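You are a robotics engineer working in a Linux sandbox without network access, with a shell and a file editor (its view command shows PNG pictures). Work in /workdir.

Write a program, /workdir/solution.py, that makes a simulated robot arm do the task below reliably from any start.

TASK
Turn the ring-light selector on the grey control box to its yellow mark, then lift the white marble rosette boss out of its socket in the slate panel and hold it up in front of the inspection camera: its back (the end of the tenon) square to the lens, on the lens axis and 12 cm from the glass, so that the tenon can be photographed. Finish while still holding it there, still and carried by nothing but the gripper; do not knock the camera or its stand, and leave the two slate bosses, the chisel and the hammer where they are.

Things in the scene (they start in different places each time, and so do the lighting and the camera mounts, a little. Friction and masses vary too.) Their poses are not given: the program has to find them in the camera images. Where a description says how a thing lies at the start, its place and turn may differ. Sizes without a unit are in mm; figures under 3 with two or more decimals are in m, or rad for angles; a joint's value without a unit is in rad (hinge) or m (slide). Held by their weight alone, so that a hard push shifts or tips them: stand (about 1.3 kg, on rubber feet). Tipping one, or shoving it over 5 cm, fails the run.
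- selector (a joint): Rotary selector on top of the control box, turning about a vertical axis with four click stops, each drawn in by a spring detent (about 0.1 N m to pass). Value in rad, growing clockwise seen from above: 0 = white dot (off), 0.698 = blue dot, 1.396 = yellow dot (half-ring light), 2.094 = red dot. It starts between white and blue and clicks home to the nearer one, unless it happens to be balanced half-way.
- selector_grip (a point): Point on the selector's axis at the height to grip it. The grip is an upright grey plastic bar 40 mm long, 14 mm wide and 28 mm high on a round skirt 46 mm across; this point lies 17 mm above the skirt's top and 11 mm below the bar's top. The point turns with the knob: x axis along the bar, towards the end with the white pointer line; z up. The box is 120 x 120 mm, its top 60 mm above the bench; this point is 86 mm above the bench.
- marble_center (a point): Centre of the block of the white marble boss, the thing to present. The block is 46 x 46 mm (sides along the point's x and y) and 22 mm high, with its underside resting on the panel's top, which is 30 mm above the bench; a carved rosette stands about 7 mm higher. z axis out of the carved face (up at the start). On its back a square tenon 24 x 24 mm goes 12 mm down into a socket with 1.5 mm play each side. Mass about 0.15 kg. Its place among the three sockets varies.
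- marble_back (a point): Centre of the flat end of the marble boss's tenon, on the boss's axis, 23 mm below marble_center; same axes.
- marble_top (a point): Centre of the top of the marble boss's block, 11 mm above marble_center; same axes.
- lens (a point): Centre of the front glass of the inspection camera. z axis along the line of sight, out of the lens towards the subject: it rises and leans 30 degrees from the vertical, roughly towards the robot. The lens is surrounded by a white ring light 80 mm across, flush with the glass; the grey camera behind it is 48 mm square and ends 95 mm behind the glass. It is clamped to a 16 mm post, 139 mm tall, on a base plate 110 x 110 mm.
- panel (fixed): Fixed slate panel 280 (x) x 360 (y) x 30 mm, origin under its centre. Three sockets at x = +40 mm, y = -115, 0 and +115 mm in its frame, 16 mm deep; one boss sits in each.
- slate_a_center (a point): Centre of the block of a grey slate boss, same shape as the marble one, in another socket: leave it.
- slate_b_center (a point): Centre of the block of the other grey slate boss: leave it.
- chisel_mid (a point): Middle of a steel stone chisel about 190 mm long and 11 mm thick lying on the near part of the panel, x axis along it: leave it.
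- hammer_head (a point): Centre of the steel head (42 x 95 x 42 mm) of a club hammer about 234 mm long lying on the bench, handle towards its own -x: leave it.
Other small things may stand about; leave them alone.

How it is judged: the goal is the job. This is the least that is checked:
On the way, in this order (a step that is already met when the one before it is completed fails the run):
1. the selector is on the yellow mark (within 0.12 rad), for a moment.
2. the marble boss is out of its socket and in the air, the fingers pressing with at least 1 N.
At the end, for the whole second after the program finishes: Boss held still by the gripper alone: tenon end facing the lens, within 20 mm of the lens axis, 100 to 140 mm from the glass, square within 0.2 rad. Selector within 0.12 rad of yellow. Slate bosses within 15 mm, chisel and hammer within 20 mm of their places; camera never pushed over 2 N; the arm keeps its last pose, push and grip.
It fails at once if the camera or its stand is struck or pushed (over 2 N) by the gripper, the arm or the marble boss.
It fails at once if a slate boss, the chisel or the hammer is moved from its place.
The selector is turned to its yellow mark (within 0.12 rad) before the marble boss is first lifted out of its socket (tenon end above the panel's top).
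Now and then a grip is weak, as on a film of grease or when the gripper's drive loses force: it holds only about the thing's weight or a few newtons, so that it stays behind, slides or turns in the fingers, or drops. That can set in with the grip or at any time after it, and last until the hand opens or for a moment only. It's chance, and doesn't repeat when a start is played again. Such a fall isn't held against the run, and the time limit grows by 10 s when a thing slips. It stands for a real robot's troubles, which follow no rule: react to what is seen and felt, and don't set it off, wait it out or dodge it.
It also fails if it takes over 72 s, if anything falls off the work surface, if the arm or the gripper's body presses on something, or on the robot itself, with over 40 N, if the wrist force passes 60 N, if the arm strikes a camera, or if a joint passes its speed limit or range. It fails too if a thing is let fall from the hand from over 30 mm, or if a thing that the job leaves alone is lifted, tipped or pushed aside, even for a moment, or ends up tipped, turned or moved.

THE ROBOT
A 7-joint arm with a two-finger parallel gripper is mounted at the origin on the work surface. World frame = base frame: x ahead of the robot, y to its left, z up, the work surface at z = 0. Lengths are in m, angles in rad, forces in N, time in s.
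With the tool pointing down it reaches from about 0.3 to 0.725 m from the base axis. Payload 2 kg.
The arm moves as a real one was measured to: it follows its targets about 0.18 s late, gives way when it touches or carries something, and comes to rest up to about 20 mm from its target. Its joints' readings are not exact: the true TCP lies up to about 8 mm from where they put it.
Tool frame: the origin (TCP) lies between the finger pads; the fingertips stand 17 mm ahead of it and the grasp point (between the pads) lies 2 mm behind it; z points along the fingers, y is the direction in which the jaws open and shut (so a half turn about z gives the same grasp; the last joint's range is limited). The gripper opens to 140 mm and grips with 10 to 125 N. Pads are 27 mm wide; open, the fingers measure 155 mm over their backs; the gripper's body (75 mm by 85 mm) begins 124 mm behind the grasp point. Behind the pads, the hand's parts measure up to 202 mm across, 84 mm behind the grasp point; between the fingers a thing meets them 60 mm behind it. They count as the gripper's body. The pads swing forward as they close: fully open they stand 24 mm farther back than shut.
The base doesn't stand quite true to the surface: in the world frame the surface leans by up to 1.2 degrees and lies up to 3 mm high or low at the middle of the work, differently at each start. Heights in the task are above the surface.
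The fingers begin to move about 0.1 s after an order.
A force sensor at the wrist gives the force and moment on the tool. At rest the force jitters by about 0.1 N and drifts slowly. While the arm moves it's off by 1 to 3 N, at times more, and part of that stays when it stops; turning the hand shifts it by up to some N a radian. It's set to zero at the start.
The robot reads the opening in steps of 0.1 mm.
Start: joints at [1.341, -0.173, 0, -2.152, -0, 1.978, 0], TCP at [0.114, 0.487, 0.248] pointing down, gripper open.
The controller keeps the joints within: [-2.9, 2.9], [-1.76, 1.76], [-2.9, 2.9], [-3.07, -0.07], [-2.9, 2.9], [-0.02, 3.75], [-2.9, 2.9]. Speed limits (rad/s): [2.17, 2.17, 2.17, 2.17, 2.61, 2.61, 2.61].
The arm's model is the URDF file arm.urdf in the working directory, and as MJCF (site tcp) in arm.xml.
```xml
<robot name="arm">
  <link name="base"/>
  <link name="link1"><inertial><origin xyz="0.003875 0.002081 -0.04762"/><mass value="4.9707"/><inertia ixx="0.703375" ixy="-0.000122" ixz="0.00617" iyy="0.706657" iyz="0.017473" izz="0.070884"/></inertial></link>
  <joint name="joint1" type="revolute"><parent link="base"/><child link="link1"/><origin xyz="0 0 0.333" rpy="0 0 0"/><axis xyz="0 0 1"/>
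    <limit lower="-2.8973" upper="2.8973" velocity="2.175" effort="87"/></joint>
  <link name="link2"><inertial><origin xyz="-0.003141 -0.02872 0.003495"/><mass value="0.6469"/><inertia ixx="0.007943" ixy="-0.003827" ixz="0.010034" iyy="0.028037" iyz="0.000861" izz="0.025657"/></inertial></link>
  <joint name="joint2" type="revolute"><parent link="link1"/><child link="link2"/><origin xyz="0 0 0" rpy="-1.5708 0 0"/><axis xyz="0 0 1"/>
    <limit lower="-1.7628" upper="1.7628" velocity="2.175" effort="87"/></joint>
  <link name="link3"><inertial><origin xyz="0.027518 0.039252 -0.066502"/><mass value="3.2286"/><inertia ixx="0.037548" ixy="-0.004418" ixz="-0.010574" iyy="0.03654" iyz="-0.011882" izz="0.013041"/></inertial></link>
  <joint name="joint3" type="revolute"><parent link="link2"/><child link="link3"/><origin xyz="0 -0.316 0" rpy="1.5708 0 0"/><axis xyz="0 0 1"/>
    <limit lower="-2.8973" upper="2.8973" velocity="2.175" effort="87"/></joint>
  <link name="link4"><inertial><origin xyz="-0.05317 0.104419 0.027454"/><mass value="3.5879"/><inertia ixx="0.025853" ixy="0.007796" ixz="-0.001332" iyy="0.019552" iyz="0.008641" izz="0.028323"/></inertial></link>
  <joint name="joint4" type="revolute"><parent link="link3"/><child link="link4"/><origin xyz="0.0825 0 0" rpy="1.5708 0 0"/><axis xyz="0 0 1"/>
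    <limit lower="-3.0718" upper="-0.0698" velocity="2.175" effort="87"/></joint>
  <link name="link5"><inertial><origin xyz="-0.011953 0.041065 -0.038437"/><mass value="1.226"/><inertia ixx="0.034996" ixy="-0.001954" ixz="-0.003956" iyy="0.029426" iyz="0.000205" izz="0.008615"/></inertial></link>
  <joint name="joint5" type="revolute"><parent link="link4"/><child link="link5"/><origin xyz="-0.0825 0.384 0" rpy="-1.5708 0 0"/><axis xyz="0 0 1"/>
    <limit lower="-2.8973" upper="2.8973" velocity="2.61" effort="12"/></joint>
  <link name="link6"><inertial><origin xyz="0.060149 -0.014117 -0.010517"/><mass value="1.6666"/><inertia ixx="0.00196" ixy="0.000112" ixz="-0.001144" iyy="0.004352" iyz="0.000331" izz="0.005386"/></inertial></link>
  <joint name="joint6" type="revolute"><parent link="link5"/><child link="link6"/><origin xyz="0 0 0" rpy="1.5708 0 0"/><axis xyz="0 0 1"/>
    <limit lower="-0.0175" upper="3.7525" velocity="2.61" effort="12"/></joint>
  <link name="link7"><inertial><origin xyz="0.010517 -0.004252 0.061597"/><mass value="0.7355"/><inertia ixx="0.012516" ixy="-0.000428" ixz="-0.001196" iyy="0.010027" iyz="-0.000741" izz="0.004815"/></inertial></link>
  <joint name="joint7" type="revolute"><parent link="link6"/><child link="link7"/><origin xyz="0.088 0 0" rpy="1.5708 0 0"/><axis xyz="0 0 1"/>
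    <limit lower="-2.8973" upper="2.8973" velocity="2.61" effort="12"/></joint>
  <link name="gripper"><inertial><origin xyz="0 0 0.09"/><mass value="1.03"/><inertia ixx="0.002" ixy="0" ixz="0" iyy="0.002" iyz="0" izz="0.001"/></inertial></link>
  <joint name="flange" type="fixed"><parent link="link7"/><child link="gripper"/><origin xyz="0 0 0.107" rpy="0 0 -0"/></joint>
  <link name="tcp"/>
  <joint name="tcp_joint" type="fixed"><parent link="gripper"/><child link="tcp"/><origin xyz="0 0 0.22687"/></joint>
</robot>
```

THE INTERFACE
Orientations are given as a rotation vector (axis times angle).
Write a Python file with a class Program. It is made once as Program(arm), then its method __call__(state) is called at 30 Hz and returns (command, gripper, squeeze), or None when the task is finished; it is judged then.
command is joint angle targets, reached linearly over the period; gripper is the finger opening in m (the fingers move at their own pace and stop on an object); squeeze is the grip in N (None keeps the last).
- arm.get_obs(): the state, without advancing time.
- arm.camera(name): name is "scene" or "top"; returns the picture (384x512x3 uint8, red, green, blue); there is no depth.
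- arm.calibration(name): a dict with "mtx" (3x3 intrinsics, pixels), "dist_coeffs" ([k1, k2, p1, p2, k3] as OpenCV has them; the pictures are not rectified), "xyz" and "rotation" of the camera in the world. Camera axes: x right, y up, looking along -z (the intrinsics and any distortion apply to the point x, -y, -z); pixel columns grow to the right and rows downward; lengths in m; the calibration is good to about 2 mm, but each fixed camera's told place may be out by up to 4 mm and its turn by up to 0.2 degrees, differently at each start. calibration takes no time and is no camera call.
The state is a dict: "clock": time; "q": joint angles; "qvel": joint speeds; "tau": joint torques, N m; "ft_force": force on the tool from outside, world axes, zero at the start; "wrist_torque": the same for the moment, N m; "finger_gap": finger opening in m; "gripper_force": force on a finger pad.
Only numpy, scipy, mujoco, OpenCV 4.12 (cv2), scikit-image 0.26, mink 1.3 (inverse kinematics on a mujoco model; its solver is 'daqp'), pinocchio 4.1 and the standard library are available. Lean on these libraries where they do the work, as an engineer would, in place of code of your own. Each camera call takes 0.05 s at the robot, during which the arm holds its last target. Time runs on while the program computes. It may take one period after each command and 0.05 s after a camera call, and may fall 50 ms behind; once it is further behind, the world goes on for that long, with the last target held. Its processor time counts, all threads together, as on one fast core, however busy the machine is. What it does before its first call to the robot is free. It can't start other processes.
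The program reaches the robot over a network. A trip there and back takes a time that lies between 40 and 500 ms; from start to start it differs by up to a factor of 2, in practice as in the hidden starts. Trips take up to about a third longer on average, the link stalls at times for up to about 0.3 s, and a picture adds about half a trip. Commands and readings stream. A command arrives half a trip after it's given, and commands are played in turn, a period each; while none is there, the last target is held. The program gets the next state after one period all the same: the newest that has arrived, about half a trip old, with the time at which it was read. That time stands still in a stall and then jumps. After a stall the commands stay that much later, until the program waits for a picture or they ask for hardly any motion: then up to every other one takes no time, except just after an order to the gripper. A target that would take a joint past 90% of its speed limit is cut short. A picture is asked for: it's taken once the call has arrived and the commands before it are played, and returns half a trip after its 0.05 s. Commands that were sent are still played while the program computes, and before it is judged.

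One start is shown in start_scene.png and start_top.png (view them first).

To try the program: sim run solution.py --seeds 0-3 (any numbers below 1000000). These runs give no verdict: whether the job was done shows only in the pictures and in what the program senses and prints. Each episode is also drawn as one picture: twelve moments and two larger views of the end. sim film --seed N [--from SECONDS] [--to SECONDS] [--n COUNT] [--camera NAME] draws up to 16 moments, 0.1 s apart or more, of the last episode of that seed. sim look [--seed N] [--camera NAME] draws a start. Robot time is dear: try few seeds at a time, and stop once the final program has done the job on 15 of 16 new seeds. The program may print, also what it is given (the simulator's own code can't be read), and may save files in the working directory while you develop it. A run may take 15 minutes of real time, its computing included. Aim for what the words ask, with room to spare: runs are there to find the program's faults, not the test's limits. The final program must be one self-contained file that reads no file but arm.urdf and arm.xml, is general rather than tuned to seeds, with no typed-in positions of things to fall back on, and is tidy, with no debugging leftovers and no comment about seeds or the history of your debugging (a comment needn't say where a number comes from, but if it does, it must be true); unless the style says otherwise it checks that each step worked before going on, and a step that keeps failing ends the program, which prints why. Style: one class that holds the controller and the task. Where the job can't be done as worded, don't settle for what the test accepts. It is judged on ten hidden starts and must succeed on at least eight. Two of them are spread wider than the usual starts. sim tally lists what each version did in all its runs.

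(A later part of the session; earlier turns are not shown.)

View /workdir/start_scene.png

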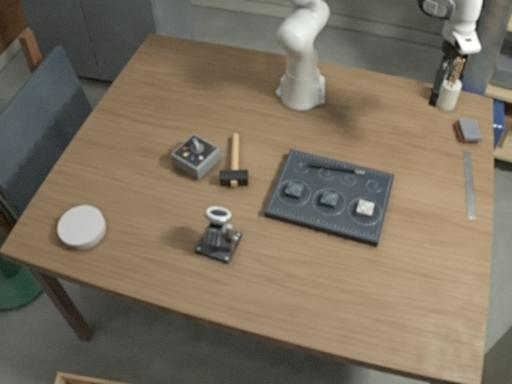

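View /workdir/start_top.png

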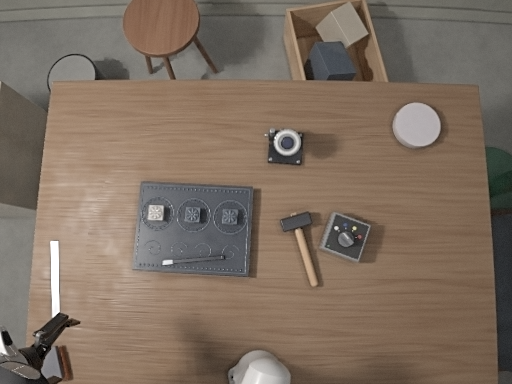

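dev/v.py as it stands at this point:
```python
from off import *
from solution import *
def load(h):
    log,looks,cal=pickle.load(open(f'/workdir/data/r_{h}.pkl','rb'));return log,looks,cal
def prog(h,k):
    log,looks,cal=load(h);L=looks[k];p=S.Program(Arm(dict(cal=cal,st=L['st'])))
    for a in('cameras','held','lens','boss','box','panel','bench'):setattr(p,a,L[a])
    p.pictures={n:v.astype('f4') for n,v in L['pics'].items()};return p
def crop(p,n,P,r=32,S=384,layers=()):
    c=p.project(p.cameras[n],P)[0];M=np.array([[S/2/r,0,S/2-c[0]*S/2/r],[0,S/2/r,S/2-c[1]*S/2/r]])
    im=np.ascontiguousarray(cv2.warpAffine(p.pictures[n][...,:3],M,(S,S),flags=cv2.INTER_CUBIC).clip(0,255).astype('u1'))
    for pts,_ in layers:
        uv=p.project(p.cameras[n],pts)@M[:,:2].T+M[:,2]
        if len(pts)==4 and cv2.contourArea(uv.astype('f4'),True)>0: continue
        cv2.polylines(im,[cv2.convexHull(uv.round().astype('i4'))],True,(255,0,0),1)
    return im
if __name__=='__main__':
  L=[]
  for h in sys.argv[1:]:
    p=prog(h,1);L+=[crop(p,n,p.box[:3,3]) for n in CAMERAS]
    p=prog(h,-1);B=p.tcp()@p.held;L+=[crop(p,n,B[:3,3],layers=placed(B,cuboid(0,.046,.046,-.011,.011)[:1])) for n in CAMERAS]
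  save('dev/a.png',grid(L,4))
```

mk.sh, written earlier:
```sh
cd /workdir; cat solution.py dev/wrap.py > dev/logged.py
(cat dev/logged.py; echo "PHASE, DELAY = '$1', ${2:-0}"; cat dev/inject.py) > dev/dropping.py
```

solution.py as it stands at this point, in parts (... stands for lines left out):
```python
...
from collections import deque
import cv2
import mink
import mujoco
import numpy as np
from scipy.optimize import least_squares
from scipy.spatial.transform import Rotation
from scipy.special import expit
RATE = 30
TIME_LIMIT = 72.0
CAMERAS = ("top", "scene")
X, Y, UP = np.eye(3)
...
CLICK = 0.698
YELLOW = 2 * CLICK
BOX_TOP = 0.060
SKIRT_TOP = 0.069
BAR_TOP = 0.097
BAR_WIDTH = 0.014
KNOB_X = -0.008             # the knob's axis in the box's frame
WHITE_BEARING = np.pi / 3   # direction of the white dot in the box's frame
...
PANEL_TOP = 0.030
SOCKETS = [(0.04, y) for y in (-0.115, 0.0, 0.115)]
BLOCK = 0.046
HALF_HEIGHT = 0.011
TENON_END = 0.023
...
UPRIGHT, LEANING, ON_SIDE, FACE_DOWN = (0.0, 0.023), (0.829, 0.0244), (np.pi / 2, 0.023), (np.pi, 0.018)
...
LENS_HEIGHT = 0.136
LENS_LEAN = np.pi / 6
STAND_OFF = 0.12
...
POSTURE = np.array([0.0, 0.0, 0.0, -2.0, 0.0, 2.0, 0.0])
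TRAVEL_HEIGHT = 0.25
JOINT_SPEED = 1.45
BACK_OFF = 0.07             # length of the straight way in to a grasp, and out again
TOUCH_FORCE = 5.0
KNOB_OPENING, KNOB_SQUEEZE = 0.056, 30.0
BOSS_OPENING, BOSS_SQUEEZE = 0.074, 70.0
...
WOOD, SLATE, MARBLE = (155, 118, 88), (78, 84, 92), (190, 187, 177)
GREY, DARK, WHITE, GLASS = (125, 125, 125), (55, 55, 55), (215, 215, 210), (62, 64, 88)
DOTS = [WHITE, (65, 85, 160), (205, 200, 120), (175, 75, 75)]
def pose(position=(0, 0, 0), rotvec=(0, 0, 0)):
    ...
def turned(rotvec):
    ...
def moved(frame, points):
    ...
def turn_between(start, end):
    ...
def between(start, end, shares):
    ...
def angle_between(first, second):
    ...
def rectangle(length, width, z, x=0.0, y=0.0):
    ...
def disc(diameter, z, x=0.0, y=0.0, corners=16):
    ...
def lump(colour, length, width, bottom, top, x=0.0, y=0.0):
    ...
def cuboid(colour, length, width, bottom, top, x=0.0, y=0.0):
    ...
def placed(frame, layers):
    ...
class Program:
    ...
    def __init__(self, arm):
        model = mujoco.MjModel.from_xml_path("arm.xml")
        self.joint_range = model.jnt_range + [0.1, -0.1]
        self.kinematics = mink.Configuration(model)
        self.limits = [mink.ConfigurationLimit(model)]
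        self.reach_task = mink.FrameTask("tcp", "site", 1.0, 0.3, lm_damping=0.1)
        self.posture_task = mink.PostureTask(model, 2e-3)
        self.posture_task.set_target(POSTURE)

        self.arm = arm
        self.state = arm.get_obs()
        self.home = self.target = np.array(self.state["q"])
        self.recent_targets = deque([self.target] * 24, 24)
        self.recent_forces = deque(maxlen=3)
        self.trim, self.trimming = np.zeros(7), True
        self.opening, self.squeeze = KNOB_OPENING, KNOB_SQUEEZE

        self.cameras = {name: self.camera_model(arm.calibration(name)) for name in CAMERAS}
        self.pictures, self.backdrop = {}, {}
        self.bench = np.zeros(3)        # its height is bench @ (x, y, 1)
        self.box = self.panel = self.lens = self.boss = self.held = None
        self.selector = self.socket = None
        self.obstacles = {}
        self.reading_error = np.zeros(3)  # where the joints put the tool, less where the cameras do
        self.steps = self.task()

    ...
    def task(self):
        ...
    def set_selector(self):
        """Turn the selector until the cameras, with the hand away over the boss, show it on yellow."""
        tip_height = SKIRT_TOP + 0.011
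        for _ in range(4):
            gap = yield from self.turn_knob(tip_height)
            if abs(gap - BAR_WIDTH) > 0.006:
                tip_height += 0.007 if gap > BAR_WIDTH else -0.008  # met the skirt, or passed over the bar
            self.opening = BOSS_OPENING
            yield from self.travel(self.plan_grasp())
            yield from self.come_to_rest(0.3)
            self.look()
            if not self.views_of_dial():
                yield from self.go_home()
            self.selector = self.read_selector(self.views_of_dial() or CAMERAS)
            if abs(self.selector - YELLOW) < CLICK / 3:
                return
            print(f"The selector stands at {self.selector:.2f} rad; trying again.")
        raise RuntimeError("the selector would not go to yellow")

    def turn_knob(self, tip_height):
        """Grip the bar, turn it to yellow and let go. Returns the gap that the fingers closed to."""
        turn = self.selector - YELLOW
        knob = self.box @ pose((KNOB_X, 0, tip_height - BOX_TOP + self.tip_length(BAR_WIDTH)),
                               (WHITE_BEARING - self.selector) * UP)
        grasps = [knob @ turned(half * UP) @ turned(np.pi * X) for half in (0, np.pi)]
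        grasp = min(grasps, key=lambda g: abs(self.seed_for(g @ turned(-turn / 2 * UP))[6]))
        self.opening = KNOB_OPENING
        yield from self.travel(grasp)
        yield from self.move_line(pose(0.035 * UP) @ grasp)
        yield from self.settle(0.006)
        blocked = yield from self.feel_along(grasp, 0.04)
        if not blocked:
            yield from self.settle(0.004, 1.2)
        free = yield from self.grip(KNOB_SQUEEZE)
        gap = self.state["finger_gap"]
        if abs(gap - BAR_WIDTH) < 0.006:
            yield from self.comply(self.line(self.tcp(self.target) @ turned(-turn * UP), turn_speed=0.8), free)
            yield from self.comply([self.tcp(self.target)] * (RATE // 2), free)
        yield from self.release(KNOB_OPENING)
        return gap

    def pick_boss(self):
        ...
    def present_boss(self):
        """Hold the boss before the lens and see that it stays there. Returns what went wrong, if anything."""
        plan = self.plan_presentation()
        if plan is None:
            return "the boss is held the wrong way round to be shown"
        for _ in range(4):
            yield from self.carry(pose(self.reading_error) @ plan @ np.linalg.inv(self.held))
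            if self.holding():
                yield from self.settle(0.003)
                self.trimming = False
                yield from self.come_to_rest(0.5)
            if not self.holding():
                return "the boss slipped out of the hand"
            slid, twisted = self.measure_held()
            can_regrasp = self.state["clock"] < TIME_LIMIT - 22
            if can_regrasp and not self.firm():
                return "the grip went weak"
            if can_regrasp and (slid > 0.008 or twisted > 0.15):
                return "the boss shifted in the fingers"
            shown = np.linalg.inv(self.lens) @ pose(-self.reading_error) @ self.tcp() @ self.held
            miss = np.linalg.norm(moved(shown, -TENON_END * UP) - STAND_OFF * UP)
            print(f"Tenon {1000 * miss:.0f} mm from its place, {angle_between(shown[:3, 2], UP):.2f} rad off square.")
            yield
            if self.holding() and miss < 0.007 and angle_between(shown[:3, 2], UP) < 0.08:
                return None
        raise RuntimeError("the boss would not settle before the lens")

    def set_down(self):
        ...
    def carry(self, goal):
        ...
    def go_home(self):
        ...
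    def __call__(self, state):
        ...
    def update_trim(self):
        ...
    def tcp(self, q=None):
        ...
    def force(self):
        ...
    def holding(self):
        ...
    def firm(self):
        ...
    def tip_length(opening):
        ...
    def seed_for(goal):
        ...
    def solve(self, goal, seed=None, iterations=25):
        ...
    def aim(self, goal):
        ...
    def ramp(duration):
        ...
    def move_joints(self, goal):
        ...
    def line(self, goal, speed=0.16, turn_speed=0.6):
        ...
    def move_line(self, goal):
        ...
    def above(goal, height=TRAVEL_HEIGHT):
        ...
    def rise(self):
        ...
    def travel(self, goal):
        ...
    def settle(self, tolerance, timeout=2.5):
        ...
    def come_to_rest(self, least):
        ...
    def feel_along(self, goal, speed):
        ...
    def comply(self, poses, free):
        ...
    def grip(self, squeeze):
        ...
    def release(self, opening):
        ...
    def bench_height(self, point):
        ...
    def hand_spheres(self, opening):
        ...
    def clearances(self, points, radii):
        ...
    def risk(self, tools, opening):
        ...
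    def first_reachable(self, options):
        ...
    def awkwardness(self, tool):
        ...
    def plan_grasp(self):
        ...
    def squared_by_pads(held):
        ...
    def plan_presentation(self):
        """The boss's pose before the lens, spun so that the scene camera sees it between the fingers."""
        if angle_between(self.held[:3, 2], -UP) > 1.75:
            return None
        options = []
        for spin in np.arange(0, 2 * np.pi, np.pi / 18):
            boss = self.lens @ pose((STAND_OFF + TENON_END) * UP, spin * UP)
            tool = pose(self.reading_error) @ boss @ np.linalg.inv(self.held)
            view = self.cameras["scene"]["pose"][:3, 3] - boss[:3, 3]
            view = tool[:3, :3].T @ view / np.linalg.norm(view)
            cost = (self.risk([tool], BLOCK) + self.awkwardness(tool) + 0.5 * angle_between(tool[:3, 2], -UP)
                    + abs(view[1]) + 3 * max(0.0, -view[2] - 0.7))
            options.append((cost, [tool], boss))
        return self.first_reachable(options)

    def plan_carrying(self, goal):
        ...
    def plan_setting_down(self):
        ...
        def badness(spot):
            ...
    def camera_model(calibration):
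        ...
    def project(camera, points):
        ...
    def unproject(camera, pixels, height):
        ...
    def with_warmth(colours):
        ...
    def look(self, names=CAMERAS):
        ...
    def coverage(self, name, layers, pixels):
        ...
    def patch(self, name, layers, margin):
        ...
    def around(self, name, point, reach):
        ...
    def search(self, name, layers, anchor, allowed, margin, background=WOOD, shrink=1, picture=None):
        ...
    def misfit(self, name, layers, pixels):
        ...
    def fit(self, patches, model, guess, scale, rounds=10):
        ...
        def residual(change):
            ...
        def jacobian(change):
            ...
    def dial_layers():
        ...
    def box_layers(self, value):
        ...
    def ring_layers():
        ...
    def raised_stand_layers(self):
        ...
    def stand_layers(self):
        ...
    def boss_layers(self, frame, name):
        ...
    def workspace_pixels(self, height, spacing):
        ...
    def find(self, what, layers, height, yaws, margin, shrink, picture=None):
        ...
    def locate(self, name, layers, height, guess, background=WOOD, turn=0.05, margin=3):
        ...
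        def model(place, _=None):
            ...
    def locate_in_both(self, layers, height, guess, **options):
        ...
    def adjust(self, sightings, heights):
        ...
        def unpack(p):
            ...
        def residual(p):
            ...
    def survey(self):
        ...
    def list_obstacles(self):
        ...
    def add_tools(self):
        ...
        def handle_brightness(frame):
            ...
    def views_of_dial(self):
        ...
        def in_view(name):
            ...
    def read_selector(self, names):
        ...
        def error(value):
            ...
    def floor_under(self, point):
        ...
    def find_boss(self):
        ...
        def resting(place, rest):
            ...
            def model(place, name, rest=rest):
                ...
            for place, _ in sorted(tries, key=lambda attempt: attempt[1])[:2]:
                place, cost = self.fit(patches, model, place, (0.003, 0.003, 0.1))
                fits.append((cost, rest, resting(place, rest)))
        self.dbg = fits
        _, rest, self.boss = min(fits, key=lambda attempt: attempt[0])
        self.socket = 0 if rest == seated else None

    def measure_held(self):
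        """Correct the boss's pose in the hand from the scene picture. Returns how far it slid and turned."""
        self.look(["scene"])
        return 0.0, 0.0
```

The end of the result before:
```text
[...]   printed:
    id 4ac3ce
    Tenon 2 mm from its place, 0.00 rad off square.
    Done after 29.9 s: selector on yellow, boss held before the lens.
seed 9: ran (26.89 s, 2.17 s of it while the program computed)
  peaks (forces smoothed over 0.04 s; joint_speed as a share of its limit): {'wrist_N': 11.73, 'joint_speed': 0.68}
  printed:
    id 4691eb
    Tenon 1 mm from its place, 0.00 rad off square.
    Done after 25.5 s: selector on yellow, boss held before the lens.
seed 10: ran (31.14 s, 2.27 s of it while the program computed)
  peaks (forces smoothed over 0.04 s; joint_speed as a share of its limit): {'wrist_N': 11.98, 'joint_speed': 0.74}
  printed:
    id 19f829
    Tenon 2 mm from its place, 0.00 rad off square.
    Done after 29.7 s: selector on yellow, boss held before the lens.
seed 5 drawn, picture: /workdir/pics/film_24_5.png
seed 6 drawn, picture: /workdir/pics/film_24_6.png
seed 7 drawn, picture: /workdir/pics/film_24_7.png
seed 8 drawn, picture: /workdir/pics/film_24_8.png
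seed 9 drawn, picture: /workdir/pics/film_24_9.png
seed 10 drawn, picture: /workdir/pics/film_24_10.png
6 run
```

```bash
cd /workdir/dev; cat > v2.py <<'E'
from v import *
L=[]
for h in sys.argv[1:]:
    p=prog(h,-1);looks=load(h)[1];p.reading_error=looks[-1]['reading_error'];B=pose(-p.reading_error)@p.tcp()@p.held
    print(h,p.reading_error,p.held[:3,3])
    lay=placed(B,lump(0,.046,.046,-.011,.011)+lump(0,.024,.024,-.023,-.011))
    L+=[crop(p,'top',B[:3,3],24,300,lay),crop(p,'scene',B[:3,3],24,300),crop(p,'scene',B[:3,3],24,300,lay)]
save('dev/a.png',grid(L,6))
E
python v2.py ca0b48 7354ee 4fa9e9 4ac3ce 4691eb 19f829
```

View /workdir/dev/a.png

```text
ca0b48 [0.     0.     0.0044] [-0.0025  0.      0.0045]
7354ee [0.     0.     0.0078] [0.0009 0.     0.004 ]
4fa9e9 [0.     0.     0.0078] [-0.002   0.      0.0057]
4ac3ce [0.     0.     0.0081] [-0.0028  0.      0.0054]
4691eb [0.     0.     0.0036] [-0.0027  0.      0.0045]
19f829 [0.     0.     0.0122] [-0.0017  0.      0.0027]
```

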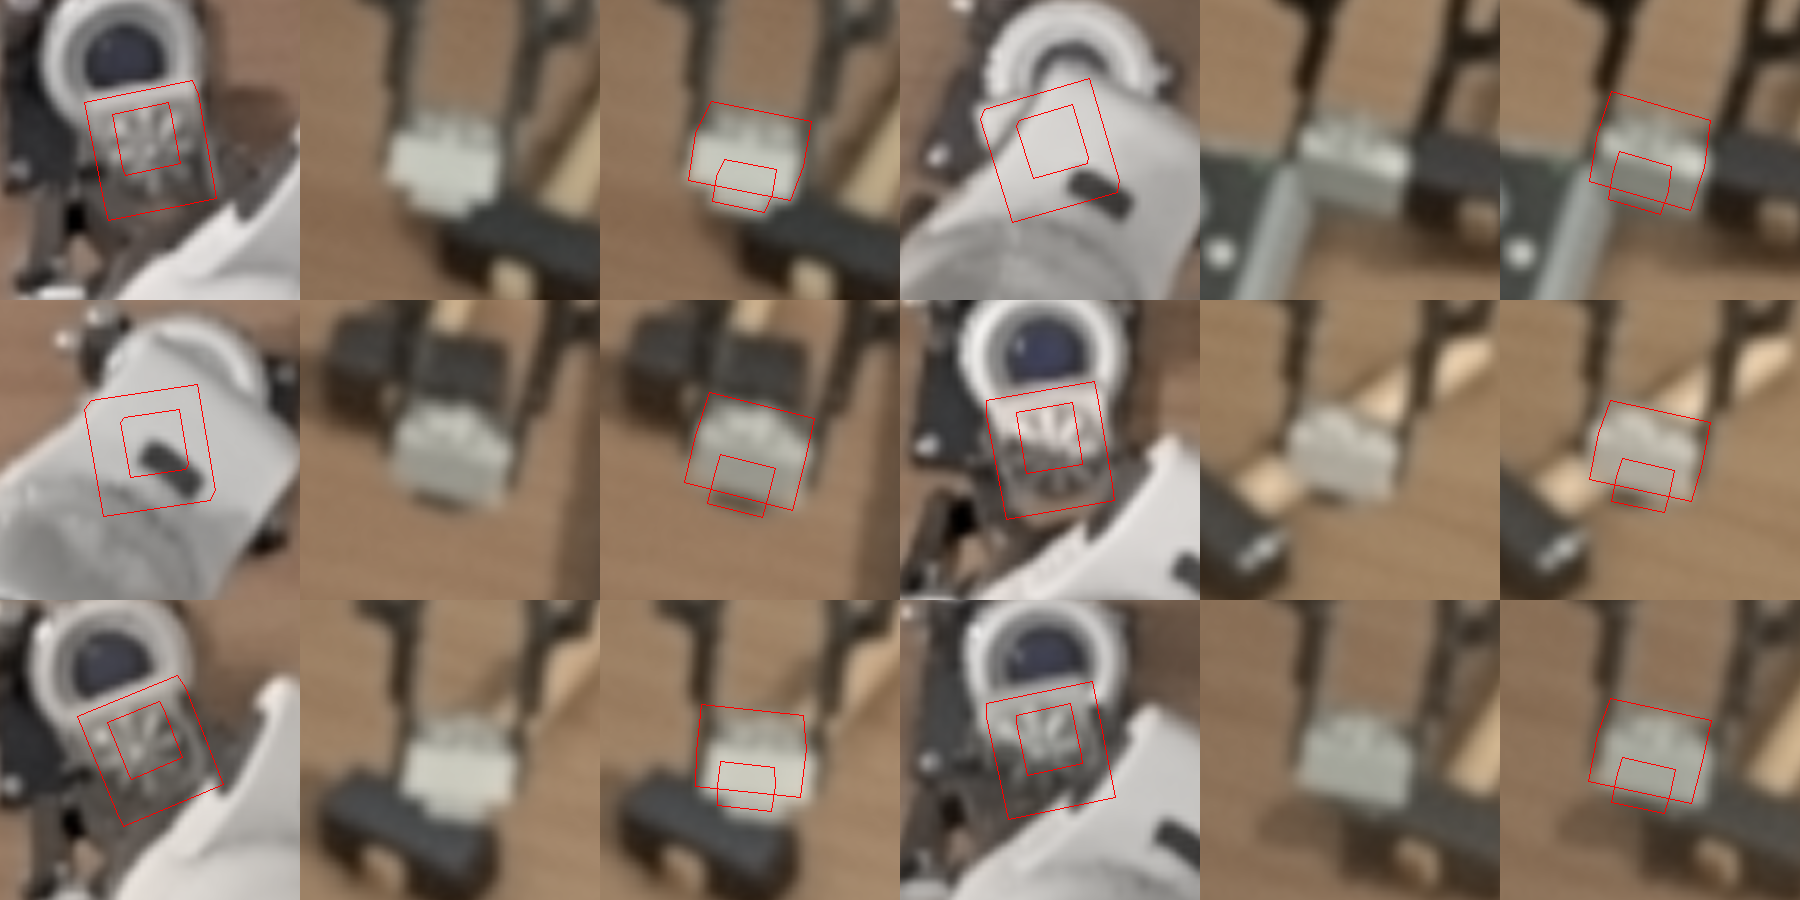

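```bash
cd /workdir; python - <<'E'
s=open('solution.py').read()
a=s.index('    def measure_held(')
s=s[:a]+'''    def measure_held(self):
        """The boss's pose in the hand as the scene picture shows it.

        Between the pads it can only slide, and turn about the jaws' axis; it is taken to have
        moved square to the line of sight.
        """
        tool = pose(-self.reading_error) @ self.tcp()
        boss = tool @ self.held
        centre, jaw = boss[:3, 3], tool[:3, 1]
        view = self.cameras["scene"]["pose"][:3, 3] - centre
        rising = np.cross(jaw, view) / np.linalg.norm(np.cross(jaw, view))
        tip = self.tip_length(BLOCK)
        far, near = (placed(tool, lump(DARK, 0.027, 0.007, tip - 0.065, tip, 0, side * (BLOCK / 2 + 0.003)))
                     for side in np.copysign(1, view @ jaw) * np.array([-1, 1]))

        def moved_boss(change):
            return pose(centre + change[0] * jaw + change[1] * rising, change[2] * jaw) @ pose(-centre) @ boss

        def model(change, name):
            hand = pose(change[0] * jaw)
            return placed(hand, far) + self.boss_layers(moved_boss(change), name) + placed(hand, near)

        patches = {"scene": self.patch("scene", self.boss_layers(boss, "scene"), 7)}
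        fits = [self.fit(patches, model, (0, rise, turn), (0.003, 0.003, 0.1), 6)
                for rise, turn in ((0, 0), (0.008, 0), (-0.008, 0), (0, 0.4), (0, -0.4))]
        change, cost = min(fits, key=lambda attempt: attempt[1])
        self.dbg = fits, model(change, "scene"), [self.fit(patches, model, (change[0], change[1], t), (0.003, 0.003, 1e-7), 6)[1] / cost for t in np.arange(-.4, .41, .1)]
        return np.linalg.inv(tool) @ moved_boss(change)
'''
open('solution.py','w').write(s)
E
cd dev; cat >> v.py <<'E'
def full(h,k):
    p=prog(h,0);p0=load(h)[1][0];pics=p.pictures
    p.look=lambda *a:None;p.cameras={n:p.camera_model(p.arm.calibration(n)) for n in CAMERAS};p.bench=np.zeros(3);p.survey()
    L=load(h)[1][k];p.pictures={n:v.astype('f4') for n,v in L['pics'].items()};p.state=L['st'];p.held=L['held'];p.reading_error=L['reading_error']
    return p
E
cat > v3.py <<'E'
from v import *
L=[]
for h in sys.argv[1:]:
    p=full(h,-1);t=time.time();H=p.measure_held();fits,lay,curve=p.dbg
    print(h,'%.2fs'%(time.time()-t),*[f'{np.round(c*[1e3,1e3,1],2)} {int(e/1e3)}' for c,e in fits]);print('    ',np.round(curve,2))
    L+=[crop(p,'scene',p.tcp()[:3,3],24,300),crop(p,'scene',p.tcp()[:3,3],24,300,lay)]
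save('dev/a.png',grid(L,6))
E
export OMP_NUM_THREADS=1 OPENBLAS_NUM_THREADS=1;python v3.py ca0b48 7354ee 4fa9e9 4ac3ce 4691eb 19f829
```

View /workdir/dev/a.png

```text
ca0b48 0.36s [-0.61 -2.34  0.17] 80 [-0.63 -1.62  0.14] 82 [-0.57 -2.84  0.19] 80 [-0.24 -4.29  0.42] 113 [-0.62 -2.05  0.16] 81
     [2.88 2.49 2.05 1.62 1.27 1.05 1.   1.14 1.39]
7354ee 0.32s [-1.13 -4.33  0.05] 211 [-1.21  3.33  0.31] 219 [-1.33 -7.75  0.16] 198 [-1.37  0.41  0.42] 214 [-1.16 -4.58  0.01] 210
     [1.18 1.17 1.12 1.08 1.04 1.01 1.   1.04 1.12]
4fa9e9 0.32s [-1.71 -0.46  0.19] 142 [-1.7   4.02  0.38] 166 [-1.37 -3.57 -0.12] 178 [-1.81  0.2   0.23] 144 [-1.36 -3.67 -0.13] 178
     [1.13 1.19 1.28 1.23 1.14 1.05 1.   1.06 1.16]
4ac3ce 0.31s [ 2.17 -0.89  0.13] 137 [2.17 2.35 0.28] 145 [ 2.28 -2.11  0.12] 138 [ 2.19 -0.9   0.59] 133 [ 2.24 -1.42  0.12] 137
     [1.24 1.35 1.33 1.2  1.1  1.03 1.03 1.04 1.06]
4691eb 0.30s [-3.62 -3.09  0.08] 108 [-3.53 -1.39  0.06] 120 [-3.61 -3.28  0.09] 108 [-4.06 -3.16  0.67] 144 [-3.63 -3.    0.08] 108
     [2.2  1.89 1.57 1.28 1.06 1.   1.11 1.31 1.48]
19f829 0.38s [-4.56 -2.06  0.17] 100 [-4.61  3.71  0.13] 130 [-4.44 -3.2   0.2 ] 101 [-4.24 -2.1   0.58] 110 [-4.53 -1.97  0.16] 100
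     [1.89 1.73 1.53 1.34 1.17 1.04 1.   1.07 1.33]
```

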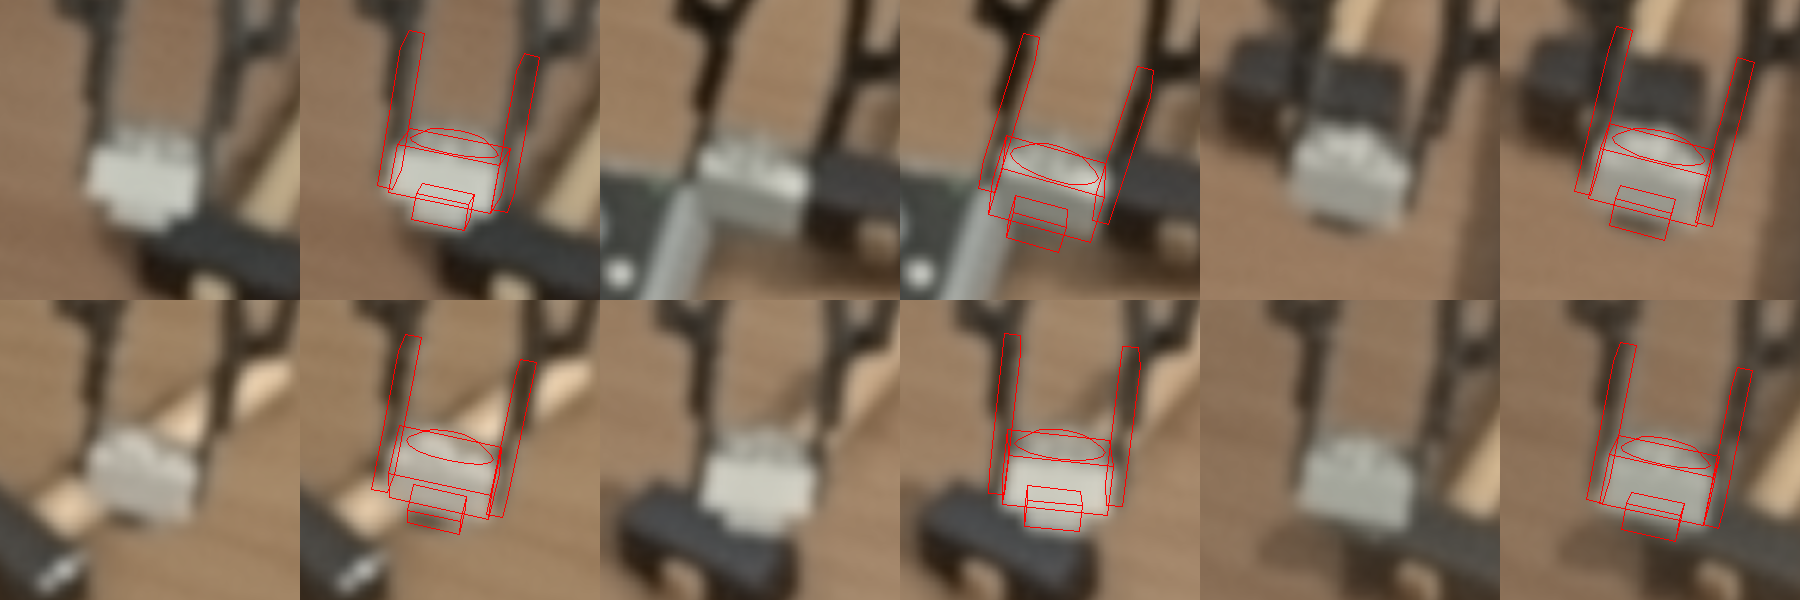

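```bash
cd /workdir; python - <<'E'
s=open('solution.py').read()
s=s.replace("+ abs(view[1]) + 3 *","+ 2 * abs(view[0]) + 3 *").replace("so that the scene camera sees it between the fingers.","so that the scene camera looks along the jaws' axis.")
s=s.replace("self.reading_error = np.zeros(3)  #","self.reading_error = 0.005 * UP  #")
s=s.replace("knob = self.box @ pose((KNOB_X, 0, tip_height - BOX_TOP + self.tip_length(BAR_WIDTH)),\n                               (WHITE_BEARING - self.selector) * UP)","knob = pose(self.reading_error) @ self.box @ pose(\n            (KNOB_X, 0, tip_height - BOX_TOP + self.tip_length(BAR_WIDTH)), (WHITE_BEARING - self.selector) * UP)").replace("SKIRT_TOP + 0.011","SKIRT_TOP + 0.009")
s=s.replace("slid, twisted = self.measure_held()","self.look(['scene']); slid, twisted = 0, 0")
a=s.index('    def measure_held(')
s=s[:a]+'''    def measure_held(self):
        """The boss's pose in the hand as the scene picture shows it.

        Between the pads it can only slide, and turn about the jaws' axis.
        """
        tool = pose(-self.reading_error) @ self.tcp()
        centre = self.held[:3, 3]
        near_side = np.copysign(1, (self.cameras["scene"]["pose"][:3, 3] - tool[:3, 3]) @ tool[:3, 1])
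        tip = self.tip_length(BLOCK)
        far, near = (lump(DARK, 0.027, 0.007, tip - 0.065, tip, 0, side * (BLOCK / 2 + 0.003))
                     for side in (-near_side, near_side))

        def slipped(change):
            return pose(centre + (change[0], 0, change[1]), change[2] * Y) @ pose(-centre) @ self.held

        def model(change, name):
            hand = tool @ pose((change[3], 0, change[4]))
            return placed(hand, far) + self.boss_layers(tool @ slipped(change), name) + placed(hand, near)

        patches = {"scene": self.patch("scene", self.boss_layers(tool @ self.held, "scene"), 7)}
        fits = [self.fit(patches, model, (0, slide, turn, 0, 0), (0.003, 0.003, 0.1, 0.003, 0.003), 6)
                for slide, turn in ((0, 0), (0.008, 0), (0.005, 0.4), (0.005, -0.4))]
        change, cost = min(fits, key=lambda attempt: attempt[1])
        self.dbg = fits, model(change, "scene"), [self.fit(patches, model, (change[0], change[1], t, *change[3:]), (0.003, 0.003, 1e-7, .003, .003), 6)[1] / cost for t in np.arange(-.4, .41, .1)]
        return slipped(change)
'''
open('solution.py','w').write(s)
E
sed -i 's/\[1e3,1e3,1\]/[1e3,1e3,1,1e3,1e3]/' dev/v3.py; sh dev/mk.sh present_boss/carry 30;  sim run dev/logged.py --seeds 11-15 | tee dev/out.txt; cd dev; export OMP_NUM_THREADS=1 OPENBLAS_NUM_THREADS=1;python v3.py $(grep ' id ' out.txt | awk '{print $2}') $(grep ' id ' out.txt | awk '{print $2}'|head -1)
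```

View /workdir/dev/a.png

```text
seed 11: ran (31.93 s, 2.23 s of it while the program computed)
  peaks (forces smoothed over 0.04 s; joint_speed as a share of its limit): {'wrist_N': 9.69, 'joint_speed': 0.73}
  printed:
    id d43612
    Tenon 2 mm from its place, 0.00 rad off square.
    Done after 30.5 s: selector on yellow, boss held before the lens.
seed 12: ran (27.51 s, 2.14 s of it while the program computed)
  peaks (forces smoothed over 0.04 s; joint_speed as a share of its limit): {'wrist_N': 10.44, 'joint_speed': 0.67}
  printed:
    id 7cb8da
    Tenon 1 mm from its place, 0.00 rad off square.
    Done after 26.1 s: selector on yellow, boss held before the lens.
seed 13: ran (28.16 s, 2.14 s of it while the program computed)
  peaks (forces smoothed over 0.04 s; joint_speed as a share of its limit): {'wrist_N': 10.56, 'joint_speed': 0.68}
  printed:
    id 126b70
    Tenon 3 mm from its place, 0.01 rad off square.
    Done after 26.8 s: selector on yellow, boss held before the lens.
seed 14: ran (27.92 s, 2.15 s of it while the program computed)
  peaks (forces smoothed over 0.04 s; joint_speed as a share of its limit): {'wrist_N': 11.25, 'joint_speed': 0.68}
  printed:
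    id ebc428
    Tenon 3 mm from its place, 0.01 rad off square.
    Done after 26.6 s: selector on yellow, boss held before the lens.
seed 15: ran (28.63 s, 2.27 s of it while the program computed)
  peaks (forces smoothed over 0.04 s; joint_speed as a share of its limit): {'wrist_N': 9.91, 'joint_speed': 0.66}
  printed:
    id 94bed7
    Tenon 0 mm from its place, 0.00 rad off square.
    Done after 27.2 s: selector on yellow, boss held before the lens.
seed 11 drawn, picture: /workdir/pics/film_29_11.png
seed 12 drawn, picture: /workdir/pics/film_29_12.png
seed 13 drawn, picture: /workdir/pics/film_29_13.png
seed 14 drawn, picture: /workdir/pics/film_29_14.png
seed 15 drawn, picture: /workdir/pics/film_29_15.png
5 run
d43612 0.48s [ 6.35 -5.66  0.03  3.6  -4.33] 112 [ 5.51 -1.77 -0.21  3.67  0.46] 142 [ 6.46 -5.91  0.28  3.56 -1.26] 116 [ 4.83  1.24 -0.37  3.87  3.16] 168
     [1.15 1.18 1.13 1.04 0.98 0.96 0.98 1.   1.02]
7cb8da 0.44s [ 0.85 -2.38  0.05 -1.11 -4.84] 78 [ 0.7  -1.52 -0.   -1.06 -4.83] 81 [ 0.86 -2.75  0.12 -1.08 -4.82] 80 [-0.68  0.27 -0.24 -1.22 -4.33] 103
     [1.33 1.33 1.26 1.12 1.02 1.01 1.11 1.22 1.3 ]
126b70 0.49s [ 0.3  -0.52  0.04  0.19  0.16] 102 [ 0.36 -0.21  0.04  0.18 -1.84] 101 [ 0.92 -0.76  0.26  0.12 -2.  ] 102 [ 0.56 -1.71 -0.43 -0.07  0.84] 124
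     [1.2  1.22 1.21 1.13 1.02 0.99 0.99 1.02 1.01]
ebc428 0.38s [ 5.7  -2.18 -0.11 -0.19 -6.24] 75 [ 5.63 -2.04 -0.1  -0.16 -6.14] 75 [ 5.07 -1.99  0.29  0.1  -4.84] 99 [ 5.6  -2.17 -0.23 -0.21 -5.57] 76
     [1.09 1.02 0.99 1.   1.07 1.18 1.25 1.32 1.32]
94bed7 0.39s [ 2.21 -1.38  0.   -4.11 -6.52] 76 [ 1.65  1.41 -0.12 -3.92 -6.38] 90 [ 2.15 -0.69  0.28 -3.65 -6.29] 99 [ 1.14  3.43 -0.26 -3.84 -6.4 ] 101
     [1.26 1.25 1.18 1.07 1.   1.06 1.2  1.31 1.38]
d43612 0.50s [ 6.35 -5.66  0.03  3.6  -4.33] 112 [ 5.51 -1.77 -0.21  3.67  0.46] 142 [ 6.46 -5.91  0.28  3.56 -1.26] 116 [ 4.83  1.24 -0.37  3.87  3.16] 168
     [1.15 1.18 1.13 1.04 0.98 0.96 0.98 1.   1.02]
```

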